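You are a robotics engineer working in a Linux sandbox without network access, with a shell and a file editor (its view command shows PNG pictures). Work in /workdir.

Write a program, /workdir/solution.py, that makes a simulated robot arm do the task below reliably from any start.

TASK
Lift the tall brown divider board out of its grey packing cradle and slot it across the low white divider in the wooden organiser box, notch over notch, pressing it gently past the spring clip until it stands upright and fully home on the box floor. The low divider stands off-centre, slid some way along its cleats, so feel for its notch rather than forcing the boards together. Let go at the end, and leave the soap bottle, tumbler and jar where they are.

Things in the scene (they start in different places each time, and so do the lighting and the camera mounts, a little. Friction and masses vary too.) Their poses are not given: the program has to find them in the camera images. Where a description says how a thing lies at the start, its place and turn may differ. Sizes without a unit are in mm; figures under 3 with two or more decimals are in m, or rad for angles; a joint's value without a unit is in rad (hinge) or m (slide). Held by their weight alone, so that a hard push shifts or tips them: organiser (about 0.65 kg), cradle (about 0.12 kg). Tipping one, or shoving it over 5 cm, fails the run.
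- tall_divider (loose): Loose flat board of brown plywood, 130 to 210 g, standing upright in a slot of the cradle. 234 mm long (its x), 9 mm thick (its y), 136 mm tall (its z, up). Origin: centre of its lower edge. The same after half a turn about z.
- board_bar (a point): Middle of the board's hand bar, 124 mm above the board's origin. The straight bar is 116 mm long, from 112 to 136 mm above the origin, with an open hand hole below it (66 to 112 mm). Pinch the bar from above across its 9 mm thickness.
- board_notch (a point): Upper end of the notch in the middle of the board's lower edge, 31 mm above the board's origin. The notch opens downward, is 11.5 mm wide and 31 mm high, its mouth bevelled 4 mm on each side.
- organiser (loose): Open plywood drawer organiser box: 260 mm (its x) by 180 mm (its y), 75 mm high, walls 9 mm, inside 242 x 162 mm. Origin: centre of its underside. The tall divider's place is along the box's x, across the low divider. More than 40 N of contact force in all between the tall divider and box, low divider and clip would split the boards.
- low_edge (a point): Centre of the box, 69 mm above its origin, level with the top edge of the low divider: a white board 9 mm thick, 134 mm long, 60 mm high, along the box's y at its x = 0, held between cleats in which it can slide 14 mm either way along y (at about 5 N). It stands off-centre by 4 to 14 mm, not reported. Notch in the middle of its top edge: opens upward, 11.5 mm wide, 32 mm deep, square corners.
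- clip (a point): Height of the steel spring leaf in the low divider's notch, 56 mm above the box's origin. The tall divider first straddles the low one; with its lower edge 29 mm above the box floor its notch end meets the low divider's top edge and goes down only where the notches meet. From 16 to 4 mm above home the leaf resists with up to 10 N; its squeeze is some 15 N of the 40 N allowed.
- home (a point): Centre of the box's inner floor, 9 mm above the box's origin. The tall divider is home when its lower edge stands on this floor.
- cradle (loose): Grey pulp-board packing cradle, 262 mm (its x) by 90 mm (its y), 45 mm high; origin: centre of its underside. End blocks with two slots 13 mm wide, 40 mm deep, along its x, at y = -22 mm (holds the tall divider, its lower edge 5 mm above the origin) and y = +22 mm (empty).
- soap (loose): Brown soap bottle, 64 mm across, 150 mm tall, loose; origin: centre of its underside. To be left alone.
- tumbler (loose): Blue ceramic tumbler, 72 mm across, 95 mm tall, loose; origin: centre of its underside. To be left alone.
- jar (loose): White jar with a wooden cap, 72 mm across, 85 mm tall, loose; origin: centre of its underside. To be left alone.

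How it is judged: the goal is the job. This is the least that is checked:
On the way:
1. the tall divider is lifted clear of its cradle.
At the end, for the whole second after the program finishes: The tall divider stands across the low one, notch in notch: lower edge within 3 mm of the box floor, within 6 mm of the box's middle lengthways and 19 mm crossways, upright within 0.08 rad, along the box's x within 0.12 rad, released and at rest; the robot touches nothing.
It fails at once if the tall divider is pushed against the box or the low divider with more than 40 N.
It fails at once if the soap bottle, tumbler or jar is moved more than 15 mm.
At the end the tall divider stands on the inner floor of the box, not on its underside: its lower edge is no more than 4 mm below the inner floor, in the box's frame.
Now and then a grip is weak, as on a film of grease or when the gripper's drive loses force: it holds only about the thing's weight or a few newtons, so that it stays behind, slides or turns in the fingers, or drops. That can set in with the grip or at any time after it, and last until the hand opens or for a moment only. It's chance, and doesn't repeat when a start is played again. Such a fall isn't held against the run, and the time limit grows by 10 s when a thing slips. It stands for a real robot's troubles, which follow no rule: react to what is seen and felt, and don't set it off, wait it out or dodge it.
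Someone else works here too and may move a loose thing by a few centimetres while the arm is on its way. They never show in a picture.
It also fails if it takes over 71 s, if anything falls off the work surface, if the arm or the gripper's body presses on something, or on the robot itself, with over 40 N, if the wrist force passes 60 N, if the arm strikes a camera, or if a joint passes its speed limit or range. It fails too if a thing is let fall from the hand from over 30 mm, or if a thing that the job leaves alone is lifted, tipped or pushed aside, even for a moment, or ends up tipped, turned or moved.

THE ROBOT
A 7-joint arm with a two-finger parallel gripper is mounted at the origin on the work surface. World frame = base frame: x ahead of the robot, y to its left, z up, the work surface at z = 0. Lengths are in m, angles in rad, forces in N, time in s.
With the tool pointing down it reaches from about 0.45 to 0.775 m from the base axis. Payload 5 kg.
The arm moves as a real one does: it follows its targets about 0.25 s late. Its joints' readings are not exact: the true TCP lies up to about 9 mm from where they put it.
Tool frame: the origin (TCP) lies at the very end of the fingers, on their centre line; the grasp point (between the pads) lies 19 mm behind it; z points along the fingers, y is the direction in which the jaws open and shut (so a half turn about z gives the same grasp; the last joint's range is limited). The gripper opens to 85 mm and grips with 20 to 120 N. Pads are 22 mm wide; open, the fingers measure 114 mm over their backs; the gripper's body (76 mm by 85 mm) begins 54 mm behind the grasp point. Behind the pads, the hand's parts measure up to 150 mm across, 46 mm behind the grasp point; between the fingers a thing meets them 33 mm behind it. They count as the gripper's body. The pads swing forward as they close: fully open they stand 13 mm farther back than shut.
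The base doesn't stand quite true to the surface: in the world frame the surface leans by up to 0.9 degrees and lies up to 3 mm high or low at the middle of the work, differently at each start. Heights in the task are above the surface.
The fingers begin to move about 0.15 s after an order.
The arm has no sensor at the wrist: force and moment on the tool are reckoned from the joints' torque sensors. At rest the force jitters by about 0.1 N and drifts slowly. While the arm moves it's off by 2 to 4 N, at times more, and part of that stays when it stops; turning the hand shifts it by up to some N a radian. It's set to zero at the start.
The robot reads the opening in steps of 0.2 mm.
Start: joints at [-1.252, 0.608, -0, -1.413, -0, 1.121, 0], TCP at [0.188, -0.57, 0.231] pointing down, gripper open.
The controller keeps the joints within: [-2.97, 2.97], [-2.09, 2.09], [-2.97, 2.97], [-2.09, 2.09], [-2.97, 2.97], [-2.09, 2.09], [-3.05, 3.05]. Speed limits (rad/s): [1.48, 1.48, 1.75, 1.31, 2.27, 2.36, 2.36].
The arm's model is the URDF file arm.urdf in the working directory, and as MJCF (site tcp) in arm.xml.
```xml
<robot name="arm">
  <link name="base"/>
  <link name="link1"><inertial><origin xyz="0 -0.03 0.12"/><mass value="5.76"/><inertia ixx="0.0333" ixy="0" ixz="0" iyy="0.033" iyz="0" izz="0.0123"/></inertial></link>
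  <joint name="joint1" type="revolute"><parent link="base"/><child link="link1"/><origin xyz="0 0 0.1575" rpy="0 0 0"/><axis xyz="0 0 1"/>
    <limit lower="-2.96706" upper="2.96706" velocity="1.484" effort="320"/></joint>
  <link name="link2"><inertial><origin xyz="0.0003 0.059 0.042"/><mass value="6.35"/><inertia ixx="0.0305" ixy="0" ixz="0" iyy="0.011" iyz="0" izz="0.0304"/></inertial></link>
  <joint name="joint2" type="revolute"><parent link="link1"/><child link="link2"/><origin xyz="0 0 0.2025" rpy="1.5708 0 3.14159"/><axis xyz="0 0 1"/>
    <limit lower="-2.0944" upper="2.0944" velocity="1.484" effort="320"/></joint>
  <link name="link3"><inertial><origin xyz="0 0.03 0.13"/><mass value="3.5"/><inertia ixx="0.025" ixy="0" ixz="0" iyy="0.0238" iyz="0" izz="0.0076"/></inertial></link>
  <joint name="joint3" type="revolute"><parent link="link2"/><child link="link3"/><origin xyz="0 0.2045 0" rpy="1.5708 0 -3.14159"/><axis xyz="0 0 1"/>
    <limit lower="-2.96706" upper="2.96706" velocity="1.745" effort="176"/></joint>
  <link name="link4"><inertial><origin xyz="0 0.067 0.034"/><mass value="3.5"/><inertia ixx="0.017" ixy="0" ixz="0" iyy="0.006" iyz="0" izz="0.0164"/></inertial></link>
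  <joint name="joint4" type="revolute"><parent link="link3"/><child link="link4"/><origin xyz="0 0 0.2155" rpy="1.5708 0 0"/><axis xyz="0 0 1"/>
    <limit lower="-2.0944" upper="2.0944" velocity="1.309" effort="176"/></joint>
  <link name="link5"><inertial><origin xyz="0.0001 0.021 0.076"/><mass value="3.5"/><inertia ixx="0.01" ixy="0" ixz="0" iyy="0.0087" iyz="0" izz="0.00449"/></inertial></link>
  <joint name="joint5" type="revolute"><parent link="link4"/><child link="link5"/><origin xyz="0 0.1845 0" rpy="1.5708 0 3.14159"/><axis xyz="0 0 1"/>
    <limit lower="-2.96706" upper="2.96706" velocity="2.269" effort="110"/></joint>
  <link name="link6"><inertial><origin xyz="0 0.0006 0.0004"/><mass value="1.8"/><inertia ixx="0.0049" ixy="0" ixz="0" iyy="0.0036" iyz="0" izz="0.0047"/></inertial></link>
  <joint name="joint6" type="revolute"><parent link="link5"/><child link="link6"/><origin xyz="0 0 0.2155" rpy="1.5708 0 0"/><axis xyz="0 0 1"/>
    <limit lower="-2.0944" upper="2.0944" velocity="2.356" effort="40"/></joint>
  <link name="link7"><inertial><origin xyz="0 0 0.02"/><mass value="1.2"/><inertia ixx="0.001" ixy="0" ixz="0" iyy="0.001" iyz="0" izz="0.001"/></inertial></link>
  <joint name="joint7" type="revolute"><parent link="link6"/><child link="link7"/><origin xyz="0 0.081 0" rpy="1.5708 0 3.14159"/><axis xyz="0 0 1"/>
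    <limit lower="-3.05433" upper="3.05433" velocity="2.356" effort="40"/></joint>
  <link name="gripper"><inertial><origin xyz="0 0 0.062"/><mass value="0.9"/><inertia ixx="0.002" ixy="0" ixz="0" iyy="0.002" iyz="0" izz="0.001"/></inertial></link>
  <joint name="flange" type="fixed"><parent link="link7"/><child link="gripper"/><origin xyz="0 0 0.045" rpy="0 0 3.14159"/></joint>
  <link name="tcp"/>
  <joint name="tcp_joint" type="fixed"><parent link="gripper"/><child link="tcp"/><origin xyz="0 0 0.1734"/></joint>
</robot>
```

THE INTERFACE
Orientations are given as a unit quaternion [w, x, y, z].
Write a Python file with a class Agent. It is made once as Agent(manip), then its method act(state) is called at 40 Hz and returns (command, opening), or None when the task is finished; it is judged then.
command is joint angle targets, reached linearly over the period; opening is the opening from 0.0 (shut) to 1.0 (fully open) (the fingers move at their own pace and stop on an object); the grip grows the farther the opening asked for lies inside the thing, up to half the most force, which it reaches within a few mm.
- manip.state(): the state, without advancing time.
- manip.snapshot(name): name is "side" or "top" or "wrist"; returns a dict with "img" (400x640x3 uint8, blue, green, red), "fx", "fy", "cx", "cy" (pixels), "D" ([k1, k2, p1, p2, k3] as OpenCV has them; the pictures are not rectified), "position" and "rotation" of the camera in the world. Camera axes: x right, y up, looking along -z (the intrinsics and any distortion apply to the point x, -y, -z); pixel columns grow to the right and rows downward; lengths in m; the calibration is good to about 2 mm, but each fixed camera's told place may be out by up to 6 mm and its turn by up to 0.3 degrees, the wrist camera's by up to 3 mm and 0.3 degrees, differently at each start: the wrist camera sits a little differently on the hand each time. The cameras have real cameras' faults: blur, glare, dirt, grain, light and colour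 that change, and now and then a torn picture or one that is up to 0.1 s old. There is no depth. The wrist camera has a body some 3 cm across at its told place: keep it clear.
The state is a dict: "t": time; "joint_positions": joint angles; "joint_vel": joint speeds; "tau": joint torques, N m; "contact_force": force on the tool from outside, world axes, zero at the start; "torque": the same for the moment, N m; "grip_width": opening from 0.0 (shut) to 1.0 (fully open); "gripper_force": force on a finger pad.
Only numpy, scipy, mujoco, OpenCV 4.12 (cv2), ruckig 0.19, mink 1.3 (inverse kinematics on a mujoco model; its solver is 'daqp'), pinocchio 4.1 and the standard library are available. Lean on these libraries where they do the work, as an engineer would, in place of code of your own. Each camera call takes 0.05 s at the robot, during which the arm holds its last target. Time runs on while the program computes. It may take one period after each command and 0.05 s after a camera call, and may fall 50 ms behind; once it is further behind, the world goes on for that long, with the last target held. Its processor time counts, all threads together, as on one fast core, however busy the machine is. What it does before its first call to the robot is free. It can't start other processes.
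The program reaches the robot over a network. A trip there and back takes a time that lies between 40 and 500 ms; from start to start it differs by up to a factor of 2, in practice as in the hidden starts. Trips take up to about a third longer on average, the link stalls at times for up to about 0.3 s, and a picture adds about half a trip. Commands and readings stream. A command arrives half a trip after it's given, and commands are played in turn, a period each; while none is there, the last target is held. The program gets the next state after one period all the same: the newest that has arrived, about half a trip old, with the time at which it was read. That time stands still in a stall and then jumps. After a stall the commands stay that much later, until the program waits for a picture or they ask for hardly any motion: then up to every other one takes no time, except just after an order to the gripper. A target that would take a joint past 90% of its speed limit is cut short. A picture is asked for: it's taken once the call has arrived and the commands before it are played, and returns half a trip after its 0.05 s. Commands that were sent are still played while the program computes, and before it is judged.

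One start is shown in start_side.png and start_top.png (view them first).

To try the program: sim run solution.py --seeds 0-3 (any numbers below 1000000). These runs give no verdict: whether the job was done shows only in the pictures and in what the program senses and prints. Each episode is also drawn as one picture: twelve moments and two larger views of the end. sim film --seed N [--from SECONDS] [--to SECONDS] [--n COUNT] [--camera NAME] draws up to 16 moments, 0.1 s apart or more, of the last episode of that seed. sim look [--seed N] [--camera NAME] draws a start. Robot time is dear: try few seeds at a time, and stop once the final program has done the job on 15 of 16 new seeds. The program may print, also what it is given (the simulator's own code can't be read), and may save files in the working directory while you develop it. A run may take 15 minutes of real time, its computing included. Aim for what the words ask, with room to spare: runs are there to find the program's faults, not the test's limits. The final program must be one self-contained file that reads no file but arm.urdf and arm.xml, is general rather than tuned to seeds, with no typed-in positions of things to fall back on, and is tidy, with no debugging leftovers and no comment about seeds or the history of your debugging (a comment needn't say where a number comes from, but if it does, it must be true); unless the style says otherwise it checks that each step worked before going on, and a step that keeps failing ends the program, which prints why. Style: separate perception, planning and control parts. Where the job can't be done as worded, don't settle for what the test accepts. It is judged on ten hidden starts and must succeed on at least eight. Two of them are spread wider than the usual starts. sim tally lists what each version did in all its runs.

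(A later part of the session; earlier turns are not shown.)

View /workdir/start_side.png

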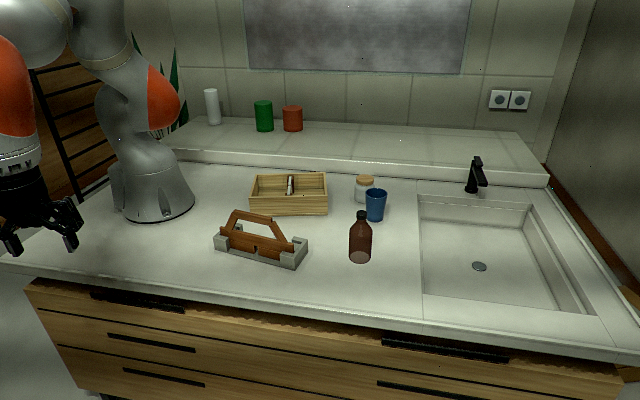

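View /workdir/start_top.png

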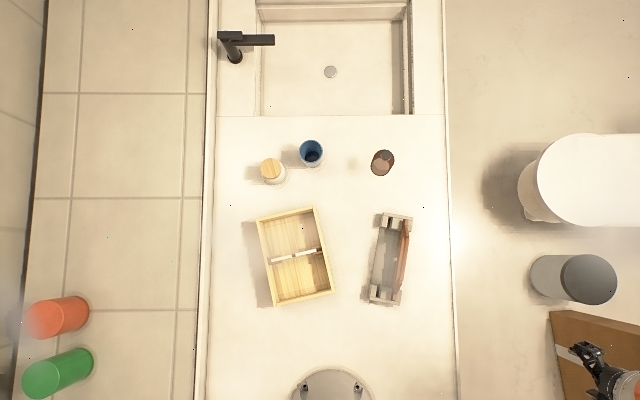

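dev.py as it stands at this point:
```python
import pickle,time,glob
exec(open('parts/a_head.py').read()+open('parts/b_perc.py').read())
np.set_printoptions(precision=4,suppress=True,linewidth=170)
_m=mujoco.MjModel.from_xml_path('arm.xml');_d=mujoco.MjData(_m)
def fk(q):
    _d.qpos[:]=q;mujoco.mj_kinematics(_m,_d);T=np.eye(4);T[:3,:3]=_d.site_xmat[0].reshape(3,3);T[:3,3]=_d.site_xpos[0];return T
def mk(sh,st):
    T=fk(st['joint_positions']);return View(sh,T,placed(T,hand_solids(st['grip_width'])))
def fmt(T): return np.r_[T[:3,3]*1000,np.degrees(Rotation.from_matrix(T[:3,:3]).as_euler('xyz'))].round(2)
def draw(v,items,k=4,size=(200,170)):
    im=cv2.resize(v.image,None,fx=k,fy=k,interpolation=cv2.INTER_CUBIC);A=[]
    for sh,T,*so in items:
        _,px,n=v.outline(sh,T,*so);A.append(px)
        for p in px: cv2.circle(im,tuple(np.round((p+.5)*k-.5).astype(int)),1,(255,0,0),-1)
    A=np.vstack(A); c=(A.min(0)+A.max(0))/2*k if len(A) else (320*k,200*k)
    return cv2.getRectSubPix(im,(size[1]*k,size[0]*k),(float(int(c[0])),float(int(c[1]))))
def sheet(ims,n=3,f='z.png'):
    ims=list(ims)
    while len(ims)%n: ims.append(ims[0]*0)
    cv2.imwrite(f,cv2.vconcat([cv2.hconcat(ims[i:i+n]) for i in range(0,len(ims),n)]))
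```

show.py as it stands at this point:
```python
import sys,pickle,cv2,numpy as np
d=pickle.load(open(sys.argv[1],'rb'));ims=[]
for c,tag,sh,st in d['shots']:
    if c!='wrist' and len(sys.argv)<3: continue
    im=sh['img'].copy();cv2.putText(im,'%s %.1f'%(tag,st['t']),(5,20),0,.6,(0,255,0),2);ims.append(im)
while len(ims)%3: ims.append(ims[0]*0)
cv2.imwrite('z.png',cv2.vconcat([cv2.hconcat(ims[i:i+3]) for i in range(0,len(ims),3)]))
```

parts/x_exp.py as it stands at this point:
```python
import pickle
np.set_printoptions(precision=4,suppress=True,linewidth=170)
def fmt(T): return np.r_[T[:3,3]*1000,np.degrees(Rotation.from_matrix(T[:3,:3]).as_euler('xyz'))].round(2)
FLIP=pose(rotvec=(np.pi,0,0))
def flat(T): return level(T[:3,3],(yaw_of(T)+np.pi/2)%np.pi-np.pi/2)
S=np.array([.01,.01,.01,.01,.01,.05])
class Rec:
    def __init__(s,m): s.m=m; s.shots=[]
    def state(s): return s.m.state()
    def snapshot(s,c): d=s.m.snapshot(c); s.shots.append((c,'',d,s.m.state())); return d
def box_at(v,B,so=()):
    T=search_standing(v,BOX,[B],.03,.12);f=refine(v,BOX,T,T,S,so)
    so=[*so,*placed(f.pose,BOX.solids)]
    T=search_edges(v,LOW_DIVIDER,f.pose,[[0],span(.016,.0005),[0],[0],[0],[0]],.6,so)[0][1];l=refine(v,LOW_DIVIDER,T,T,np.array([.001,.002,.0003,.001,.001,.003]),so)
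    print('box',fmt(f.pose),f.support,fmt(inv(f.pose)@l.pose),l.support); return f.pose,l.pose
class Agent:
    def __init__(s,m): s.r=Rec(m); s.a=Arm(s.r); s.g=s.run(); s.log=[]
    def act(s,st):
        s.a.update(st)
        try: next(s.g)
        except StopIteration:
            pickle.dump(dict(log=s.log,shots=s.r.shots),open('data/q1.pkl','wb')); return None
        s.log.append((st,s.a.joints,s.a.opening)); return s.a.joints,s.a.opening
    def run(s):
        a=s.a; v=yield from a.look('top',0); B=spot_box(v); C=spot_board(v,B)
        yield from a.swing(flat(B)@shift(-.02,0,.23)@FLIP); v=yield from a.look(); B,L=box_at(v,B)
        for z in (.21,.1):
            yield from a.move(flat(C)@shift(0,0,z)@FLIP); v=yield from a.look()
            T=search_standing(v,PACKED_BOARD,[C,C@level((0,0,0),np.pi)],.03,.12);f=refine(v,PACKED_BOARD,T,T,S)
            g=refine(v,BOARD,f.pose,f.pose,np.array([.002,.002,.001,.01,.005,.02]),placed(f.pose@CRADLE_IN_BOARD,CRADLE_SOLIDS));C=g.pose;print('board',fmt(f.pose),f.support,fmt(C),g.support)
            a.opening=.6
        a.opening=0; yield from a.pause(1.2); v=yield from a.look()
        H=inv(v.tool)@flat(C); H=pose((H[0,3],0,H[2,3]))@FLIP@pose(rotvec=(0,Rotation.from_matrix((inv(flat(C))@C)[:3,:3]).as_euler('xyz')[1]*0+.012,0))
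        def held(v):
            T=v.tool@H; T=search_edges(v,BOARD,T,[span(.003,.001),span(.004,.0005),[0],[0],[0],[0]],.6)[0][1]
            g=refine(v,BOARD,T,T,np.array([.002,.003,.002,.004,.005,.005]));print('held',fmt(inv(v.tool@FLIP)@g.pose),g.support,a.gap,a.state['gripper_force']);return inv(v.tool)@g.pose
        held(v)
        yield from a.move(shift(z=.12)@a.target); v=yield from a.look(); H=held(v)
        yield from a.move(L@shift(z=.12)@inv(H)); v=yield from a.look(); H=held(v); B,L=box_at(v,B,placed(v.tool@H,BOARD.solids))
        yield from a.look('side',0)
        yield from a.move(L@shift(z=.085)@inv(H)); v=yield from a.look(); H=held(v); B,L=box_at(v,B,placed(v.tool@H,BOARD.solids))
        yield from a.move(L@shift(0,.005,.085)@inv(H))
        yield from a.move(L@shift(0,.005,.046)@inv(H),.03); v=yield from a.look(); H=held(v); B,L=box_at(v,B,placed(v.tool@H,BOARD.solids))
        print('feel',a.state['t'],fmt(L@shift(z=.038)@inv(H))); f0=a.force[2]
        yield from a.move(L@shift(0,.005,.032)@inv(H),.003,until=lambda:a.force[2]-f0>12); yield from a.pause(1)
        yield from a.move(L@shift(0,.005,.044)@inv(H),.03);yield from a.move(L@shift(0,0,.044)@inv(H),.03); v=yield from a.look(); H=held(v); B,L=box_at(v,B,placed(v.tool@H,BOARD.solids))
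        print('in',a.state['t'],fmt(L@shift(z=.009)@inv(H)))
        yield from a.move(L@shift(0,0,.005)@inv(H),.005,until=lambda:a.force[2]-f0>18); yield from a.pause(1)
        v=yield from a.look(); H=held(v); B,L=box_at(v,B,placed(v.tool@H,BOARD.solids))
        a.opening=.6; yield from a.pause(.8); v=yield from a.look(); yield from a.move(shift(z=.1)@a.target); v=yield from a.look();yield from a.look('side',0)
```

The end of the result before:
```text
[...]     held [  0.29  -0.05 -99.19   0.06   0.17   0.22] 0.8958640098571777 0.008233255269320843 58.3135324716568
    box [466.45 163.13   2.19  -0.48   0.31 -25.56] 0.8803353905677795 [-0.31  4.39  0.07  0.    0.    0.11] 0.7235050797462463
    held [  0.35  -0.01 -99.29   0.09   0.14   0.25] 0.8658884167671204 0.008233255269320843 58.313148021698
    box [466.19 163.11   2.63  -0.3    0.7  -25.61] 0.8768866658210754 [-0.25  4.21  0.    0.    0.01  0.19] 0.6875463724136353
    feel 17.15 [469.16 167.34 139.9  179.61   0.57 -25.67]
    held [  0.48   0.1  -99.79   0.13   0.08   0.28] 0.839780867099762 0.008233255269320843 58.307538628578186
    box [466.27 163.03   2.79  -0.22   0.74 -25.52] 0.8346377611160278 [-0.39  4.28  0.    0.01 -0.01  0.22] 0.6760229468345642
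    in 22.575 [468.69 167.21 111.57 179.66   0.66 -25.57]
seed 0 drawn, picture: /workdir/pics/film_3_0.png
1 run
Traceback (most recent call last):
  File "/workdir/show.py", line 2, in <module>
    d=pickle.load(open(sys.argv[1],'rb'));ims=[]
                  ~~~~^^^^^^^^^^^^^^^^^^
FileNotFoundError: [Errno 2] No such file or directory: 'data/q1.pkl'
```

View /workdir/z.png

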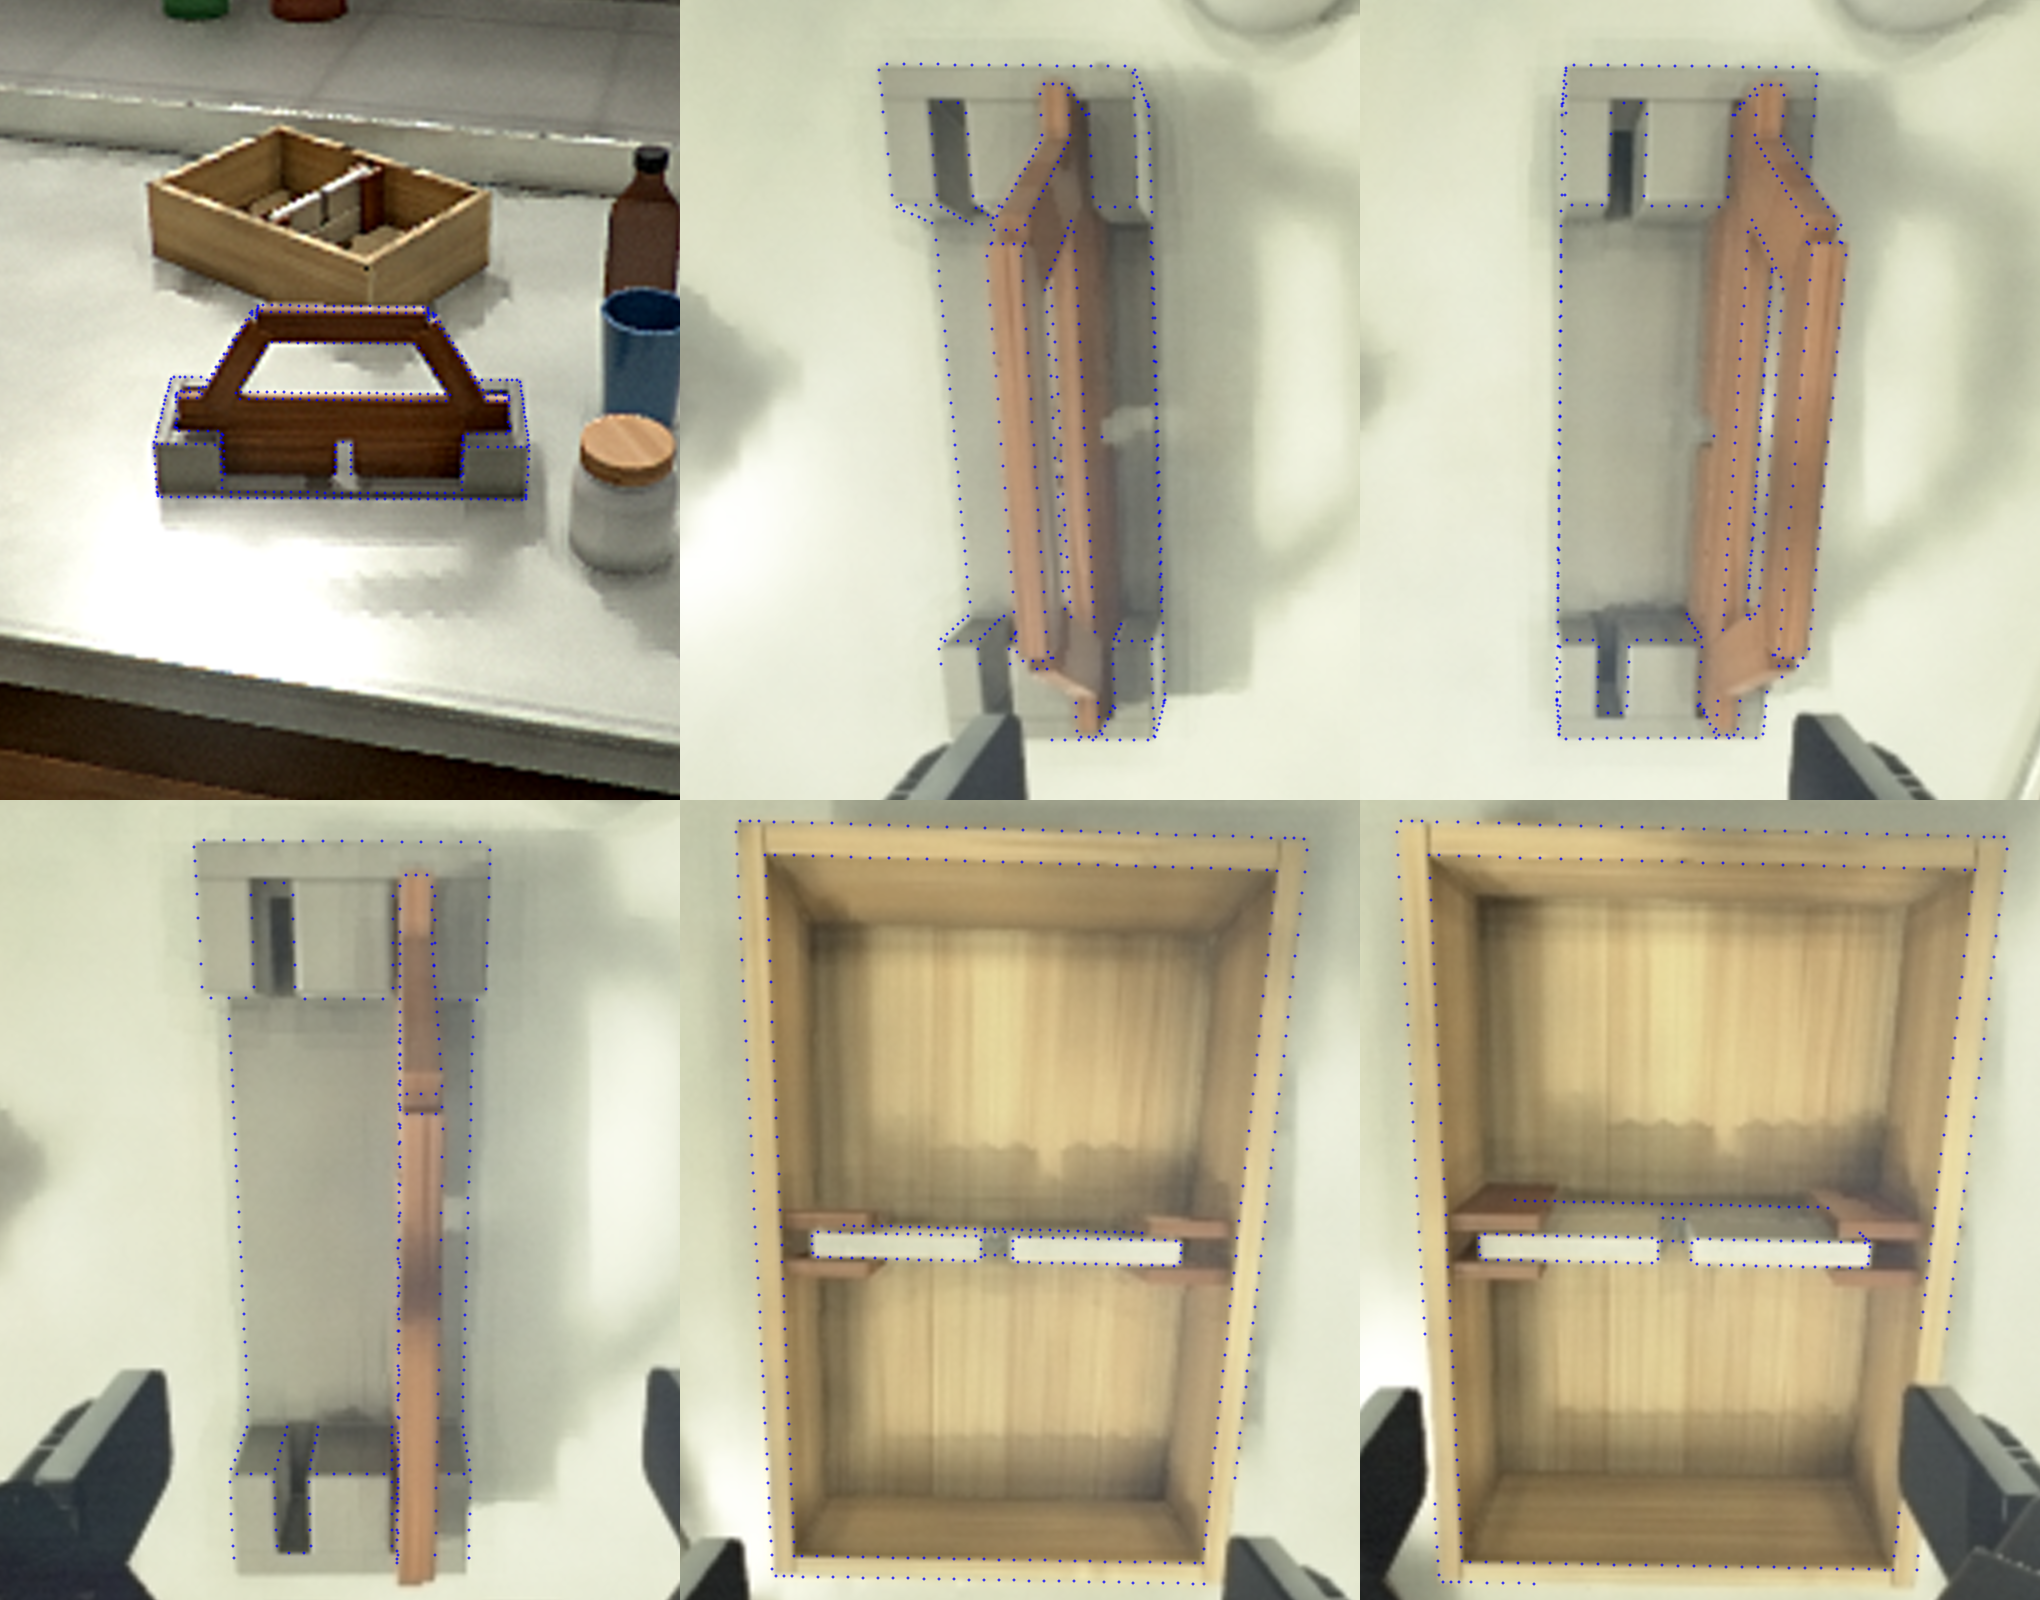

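```bash
cd /workdir; sed -i 's/85 \* s, 119/83 * s, 119/' parts/a_head.py; python - <<'E'
x=open('parts/x_exp.py').read()
x=x.replace("s.m=m; s.shots=[]","s.m=m; s.f=open('data/q1.pkl','wb',buffering=0)").replace("s.shots.append((c,'',d,s.m.state()))","s.f.write(pickle.dumps(('shot',(c,'',d,s.m.state()))))")
x=x.replace("pickle.dump(dict(log=s.log,shots=s.r.shots),open('data/q1.pkl','wb')); ","").replace("s.log.append((st,s.a.joints,s.a.opening))","s.r.f.write(pickle.dumps(('log',(st,s.a.joints,s.a.opening))))")
x=x.replace("yield from a.move(L@shift(0,0,.005)@inv(H),.005,until=lambda:a.force[2]-f0>18)","yield from a.move(L@shift(0,0,.012)@inv(H),.005,until=lambda:a.force[2]-f0>18);yield from a.move(L@shift(0,0,.005)@inv(H),.001,until=lambda:a.force[2]-f0>16)")
open('parts/x_exp.py','w').write(x)
E
cat >> dev.py <<'E'
def load(f):
    d=dict(log=[],shot=[],note=[]);h=open(f,'rb')
    try:
        while 1: k,v=pickle.load(h);d[k].append(v)
    except Exception: pass
    d['shots']=d['shot'];return d
def plot(series,f='z2.png',W=1800,Hh=260):
    ims=[]
    for name,t,ys in series:
        im=np.full((Hh,W,3),255,np.uint8);ys=np.array(ys);ys=ys.reshape(len(t),-1);lo,hi=ys.min(),ys.max()+1e-9
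        X=lambda t_:(t_-t[0])/(t[-1]-t[0])*(W-70)+60
        for k in np.linspace(lo,hi,6): y=int(Hh-20-(k-lo)/(hi-lo)*(Hh-40));cv2.line(im,(60,y),(W,y),(220,)*3);cv2.putText(im,'%.1f'%k,(0,y),0,.45,0)
        for k in np.arange(np.ceil(t[0]),t[-1]): cv2.line(im,(int(X(k)),0),(int(X(k)),Hh),(220,)*3);cv2.putText(im,'%d'%k,(int(X(k)),Hh-3),0,.45,0)
        for y,c in zip(ys.T,[(0,0,255),(0,160,0),(255,0,0)]): cv2.polylines(im,[np.c_[X(t),Hh-20-(y-lo)/(hi-lo)*(Hh-40)].astype(np.int32)],0,c,1,cv2.LINE_AA)
        cv2.putText(im,name,(70,15),0,.55,0);ims.append(im)
    cv2.imwrite(f,cv2.vconcat(ims))
E
cat > show.py <<'E'
from dev import *
import sys
d=load(sys.argv[1]);ims=[];t0,t1=(float(sys.argv[2]),float(sys.argv[3])) if len(sys.argv)>2 else (0,99)
for c,tag,sh,st in d['shots']:
    im=sh['img'].copy();cv2.putText(im,'%s %.1f'%(tag,st['t']),(5,20),0,.6,(0,255,0),2);ims.append(im)
sheet(ims,3 if len(ims)<13 else 4)
L=[l for l in d['log'] if t0<=l[0]['t']<=t1];t=np.array([l[0]['t'] for l in L]);P=np.array([fk(l[0]['joint_positions'])[:3,3] for l in L])*1e3;Q=np.array([fk(l[1])[:3,3] for l in L])*1e3
plot([('z cmd/meas',t,np.c_[Q[:,2],P[:,2]]),('cmd-meas',t,np.clip(Q-P,-4,4)),('F',t,[l[0]['contact_force'] for l in L]),('M',t,[l[0]['torque'] for l in L]),('grip',t,[(l[0]['gripper_force'],l[0]['grip_width']*85) for l in L])])
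E
cat parts/a_head.py parts/b_perc.py parts/c_ctrl.py parts/x_exp.py > probe.py; sim run probe.py --seeds 0; python show.py data/q1.pkl 14 50
```

View /workdir/z.png

View /workdir/z2.png

```text
seed 0: ran (39.12 s, 1.07 s of it while the program computed)
  peaks (forces smoothed over 0.04 s; joint_speed as a share of its limit): {'wrist_N': 29.97, 'joint_speed': 0.74}
  printed:
    box [466.42 164.21   1.78   0.41   0.42 -25.43] 0.8761025667190552 [-0.07  4.66  0.03 -0.    0.04 -0.02] 0.7650552988052368
    board [ 572.73 -164.12    5.44    0.46    0.6    11.39] 0.6723253726959229 [ 573.38 -164.28    4.33    0.33    0.36   11.26] 0.8892861604690552
    board [ 570.9  -165.23    7.8     0.67    1.46   11.42] 0.6988378763198853 [ 572.18 -165.14    6.9     0.63    1.12   11.48] 0.8192887306213379
    held [ -0.69   0.17 -98.59   0.08   0.62   0.23] 0.7687742710113525 0.008233255269320843 58.92083823680878
    held [ -0.64  -0.04 -99.29   0.05   0.58   0.18] 0.8704968690872192 0.008233255269320843 58.3002233505249
    held [  0.13  -0.11 -99.05   0.11   0.3    0.24] 0.9069094061851501 0.008233255269320843 58.314401507377625
    box [466.35 164.21   2.24   0.34   0.51 -25.55] 0.87307208776474 [-0.26  4.16  0.03  0.   -0.    0.16] 0.7551974058151245
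    held [  0.32   0.07 -99.36   0.11   0.14   0.2 ] 0.8764070272445679 0.008233255269320843 58.30841660499573
    box [466.42 163.33   2.18  -0.2    0.36 -25.57] 0.8781149387359619 [-0.27  4.3   0.05  0.    0.03  0.12] 0.775617241859436
    held [  0.4   -0.02 -99.59   0.1    0.09   0.27] 0.8642851114273071 0.008233255269320843 58.30611169338226
    box [466.2  163.32   2.74  -0.03   0.75 -25.56] 0.8889457583427429 [-0.28  4.57 -0.01 -0.    0.01  0.08] 0.7061231136322021
    feel 17.175 [469.17 167.24 140.31 179.88   0.67 -25.75]
    held [  0.53   0.08 -99.91   0.12   0.03   0.28] 0.8575010299682617 0.008233255269320843 58.30594718456268
    box [465.95 163.06   2.92  -0.34   0.86 -25.49] 0.8664947748184204 [-0.21  4.24  0.08  0.01  0.    0.16] 0.7073106169700623
    in 22.6 [468.88 167.22 111.88 179.54   0.83 -25.61]
    held [  0.82  -0.19 -98.88  -0.07  -0.16   0.01] 0.813058614730835 0.008233255269320843 62.38733768463135
    box [466.96 163.93   2.61  -0.23   0.63 -25.56] 0.7454025149345398 [-0.42  4.33  0.22  0.01 -0.01  0.29] 0.6469202637672424
seed 0 drawn, picture: /workdir/pics/film_4_0.png
1 run
```

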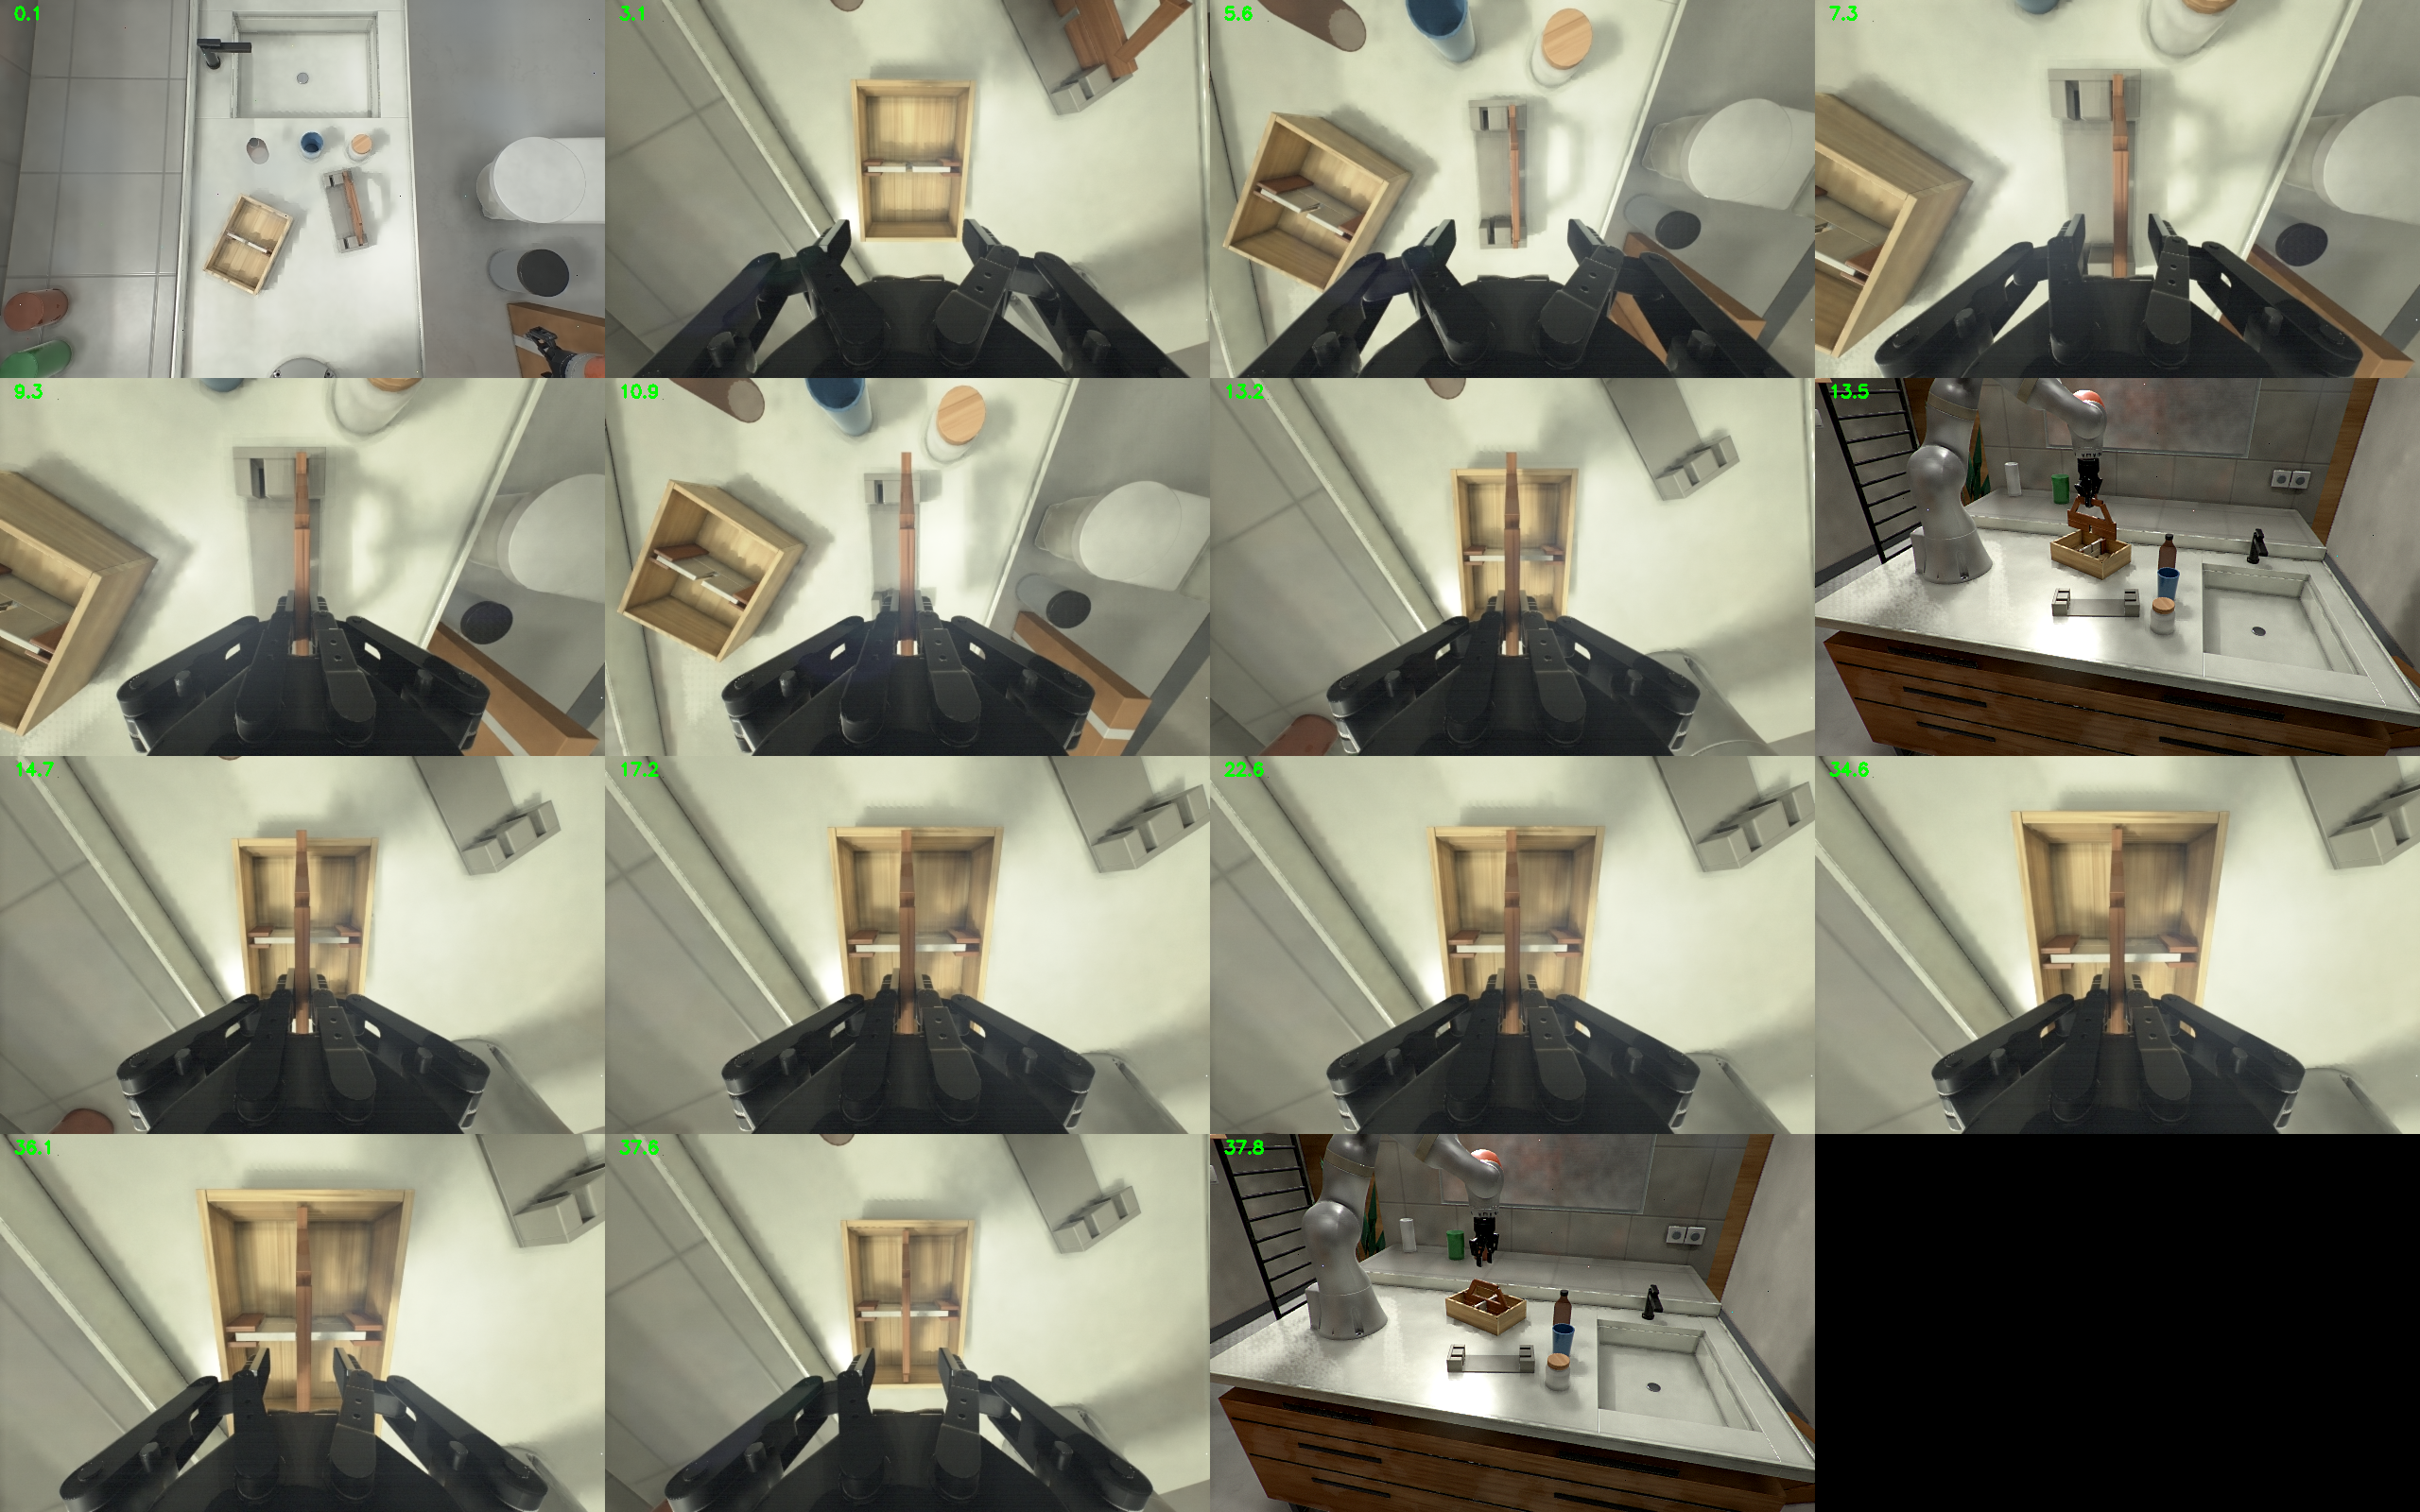

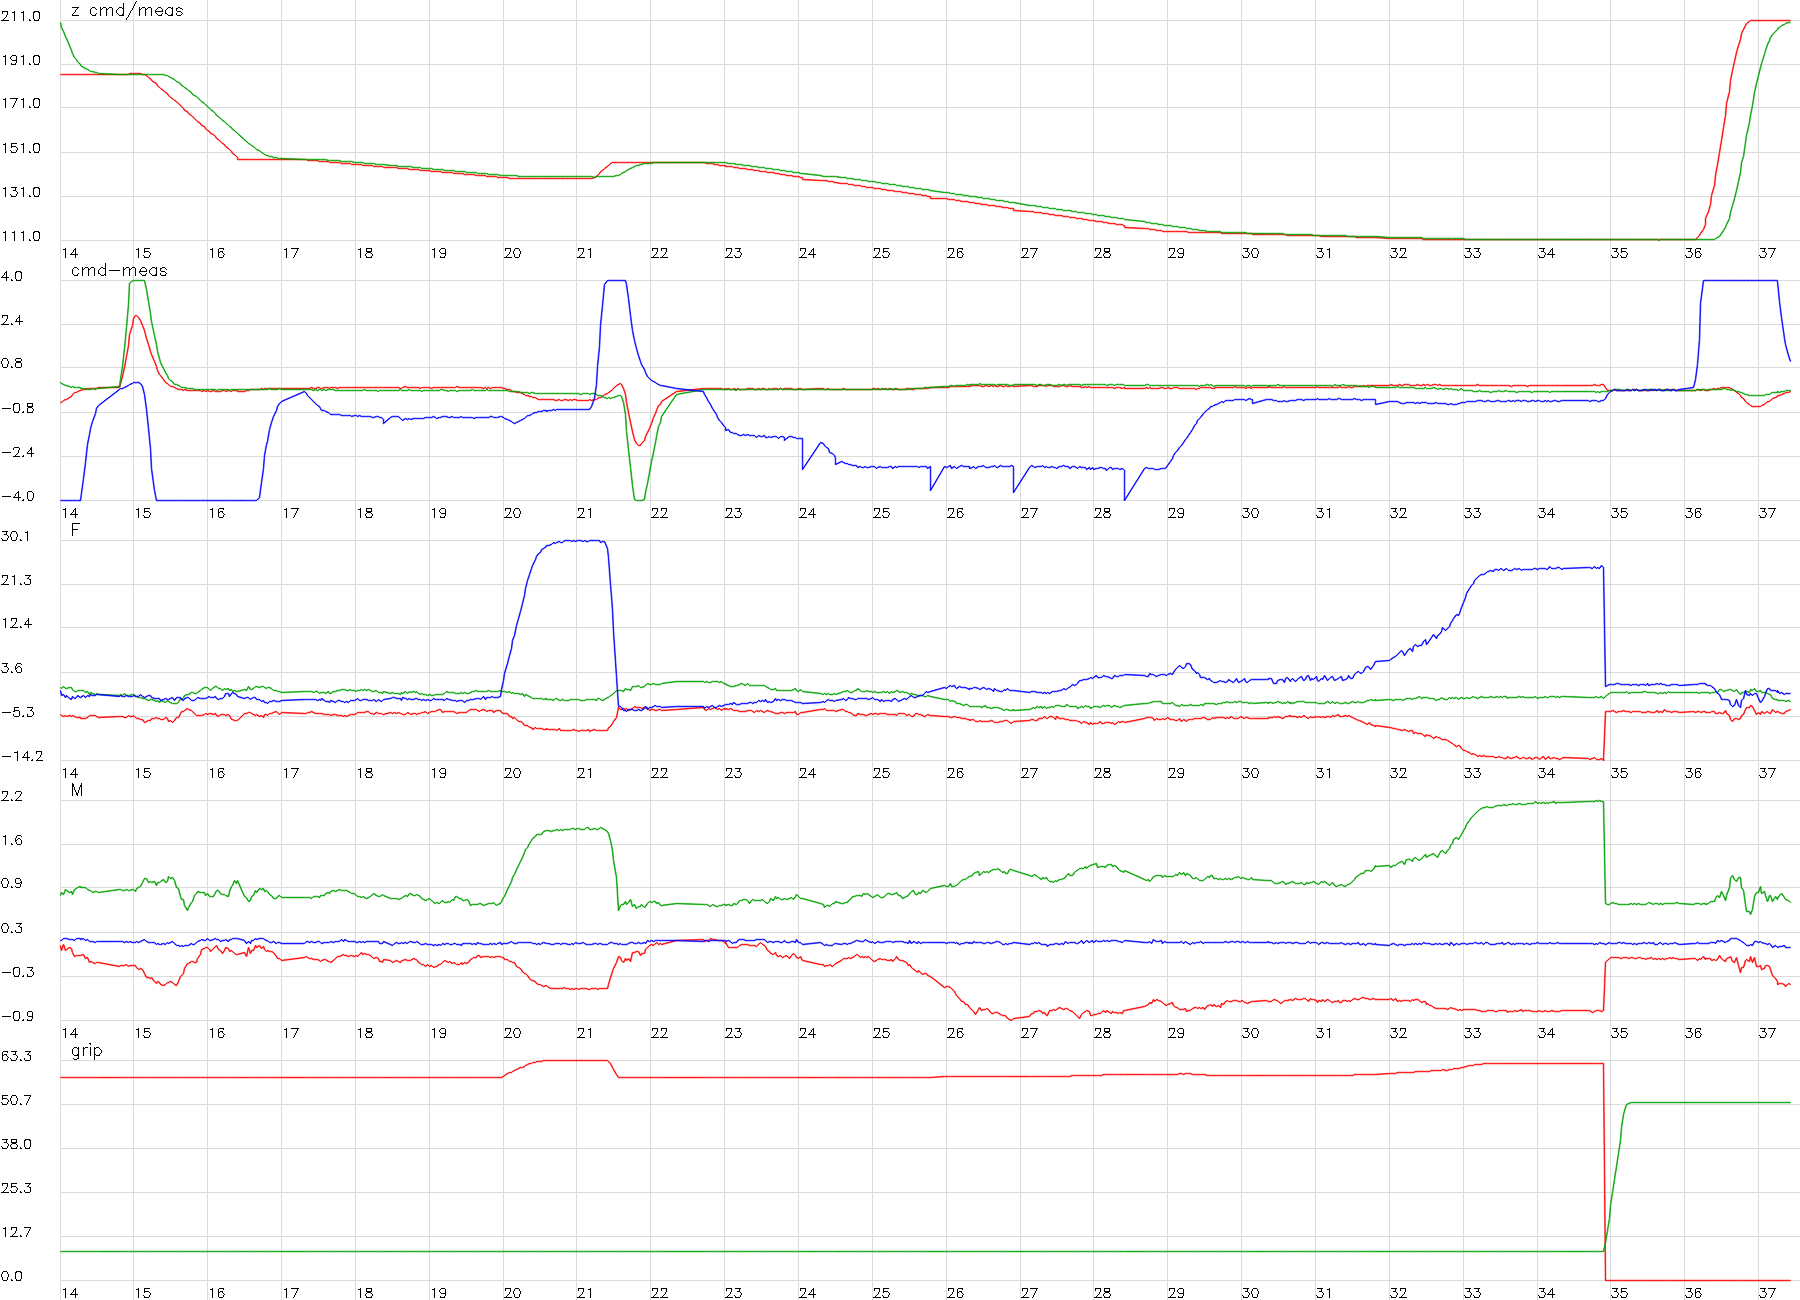

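```bash
cd /workdir; cat > t3.py <<'E'
from dev import *
d=load('data/q1.pkl');V=[mk(s,st) for c,t,s,st in d['shots']];FLIP=pose(rotvec=(np.pi,0,0))
for l in d['log']:
    t=l[0]['t']
    if 19.85<t<20.3 or (31<t<33.3 and int(t*40)%8==0): print(round(t,2),fk(l[0]['joint_positions'])[2,3]*1e3,fk(l[1])[2,3]*1e3,l[0]['contact_force'],l[0]['gripper_force'])
print(V[4].tool[2,3])
ims=[]
for i in (3,4,5,6,9,10,11):
    v=V[i];T=v.tool@FLIP@pose((0,0,-.099),(0,.008,0));f=refine(v,BOARD,T,T,np.array([.003,.003,.003,.004,.02,.005]));print(i,fmt(inv(v.tool@FLIP)@f.pose),f.support)
    im=cv2.resize(v.image[65:245,300:340],None,fx=7,fy=7,interpolation=cv2.INTER_CUBIC)
    for p in v.outline(BOARD,f.pose)[1]: cv2.circle(im,tuple(np.round((p-[300,65]+.5)*7-.5).astype(int)),1,(255,0,0),-1)
    ims.append(im)
sheet(ims,7)
E
python t3.py
```

View /workdir/z.png

```text
19.86 140.81642968955595 139.83776128653255 [-4.169  -0.3592 -1.4748] 58.306551575660706
19.88 140.7572858794884 139.76283982690407 [-4.5053 -0.3665 -1.6446] 58.30706477165222
19.91 140.67241808230597 139.68791836727567 [-4.1768 -0.3669 -1.6453] 58.30648183822632
19.93 140.61803301982619 139.61299690764713 [-4.1266 -0.4159 -1.5255] 58.30660700798035
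19.96 140.50510674249242 139.5380754480186 [-4.2926 -0.2249 -1.4721] 58.30617427825928
19.98 140.42995768752914 139.4631539883899 [-4.5894 -0.4507 -0.0483] 58.34960639476776
20.01 140.38930896522928 139.38823252876153 [-4.8145 -0.331   1.8945] 58.719432950019836
20.02 140.3610819977407 139.31331106913305 [-4.8149 -0.376   3.2807] 58.96434545516968
20.06 140.32229522571714 139.23838960950437 [-4.8762 -0.5873  5.3339] 59.37986433506012
20.08 140.2773956676615 139.16346814987605 [-5.4753 -0.3752  6.7759] 59.624401330947876
20.11 140.23697687483687 139.0885466902479 [-5.3282 -0.6964  8.3373] 59.8659610748291
20.13 140.20730154687908 139.01362523061903 [-5.8536 -0.5225  9.9792] 60.1084041595459
20.15 140.1686890382454 138.93870377099 [-5.6383 -0.7663 10.9434] 60.26793658733368
20.18 140.12953261726793 138.93870377099 [-6.0545 -0.7069 12.8215] 60.59067964553833
20.21 140.06787372590364 138.93870377099 [-6.3259 -0.6977 14.2494] 60.82936406135559
20.23 140.03159039970885 138.93870377099 [-6.4481 -1.0579 15.7316] 61.07048034667969
20.26 139.99686639398135 138.93870377099 [-6.6143 -0.8621 17.2771] 61.31207585334778
20.28 139.96577452141386 138.93870377099 [-7.2021 -1.3411 18.8706] 61.55145764350891
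31.01 113.23993829613038 112.88825391812271 [-5.382  -2.6643  2.5525] 58.998422026634216
31.21 113.01612115514686 112.68827987089323 [-5.6419 -2.7294  2.3786] 58.971548080444336
31.4 112.82305041952931 112.48830582366328 [-5.2405 -2.6631  2.0831] 58.913617730140686
31.6 112.64403449785502 112.28833177643324 [-6.2611 -2.5676  3.5401] 59.148579239845276
31.62 112.62862021418238 112.26333502052996 [-6.3991 -2.585   3.2534] 59.146002531051636
31.81 112.44468325531088 112.0883577292038 [-7.4158 -2.0066  5.6406] 59.26840424537659
31.82 112.45147097110814 112.06336097330008 [-7.1775 -2.1708  5.6339] 59.29373860359192
31.82 112.45147097110814 112.03836421739658 [-7.1775 -2.1708  5.6339] 59.29373860359192
31.82 112.45147097110814 112.01336746149346 [-7.1775 -2.1708  5.6339] 59.29373860359192
31.82 112.45147097110814 111.98837070558903 [-7.1775 -2.1708  5.6339] 59.29373860359192
31.82 112.45147097110814 111.96337394968513 [-7.1775 -2.1708  5.6339] 59.29373860359192
31.82 112.45147097110814 111.93837719378169 [-7.1775 -2.1708  5.6339] 59.29373860359192
31.82 112.45147097110814 111.91338043787793 [-7.1775 -2.1708  5.6339] 59.29373860359192
32.0 112.29219565609947 111.88838368197412 [-7.5316 -1.9991  5.8258] 59.53358352184296
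32.02 112.27356736484049 111.8633869260702 [-7.6305 -2.041   6.1584] 59.53425407409668
32.2 112.17966985809771 111.6884096347445 [-8.0244 -2.0048  6.8789] 59.64588761329651
32.41 111.96476301797124 111.48843558751459 [-8.8459 -1.4043  8.8111] 59.90365147590637
32.6 111.76284074020978 111.28846154028535 [-9.7792 -1.7897 11.1762] 60.30146241188049
32.81 111.59780757938142 111.08848749305561 [-10.3816  -1.6243  12.7994] 60.54910182952881
33.01 111.4614830509833 111.01349722534401 [-12.2133  -1.6907  17.6208] 61.2890499830246
33.2 111.411496375555 111.01349722534401 [-13.3646  -1.7572  22.6298] 62.084224820137024
0.10440421517172727
3 [   0.1    -1.2  -100.52    0.43    0.22    0.36] 0.8240617513656616
4 [  -0.1     0.33 -100.04    0.13    0.33    0.18] 0.7830660939216614
5 [  -0.06    0.04 -100.63    0.08    0.3     0.15] 0.8842771649360657
6 [  0.65  -0.05 -99.94   0.13   0.06   0.22] 0.9177989959716797
9 [  0.38   0.07 -99.53   0.12   0.1    0.24] 0.8645222187042236
10 [  0.56   0.14 -99.98   0.13   0.01   0.24] 0.8575126528739929
11 [  1.16  -0.15 -99.14  -0.07  -0.32  -0.04] 0.8123903870582581
```

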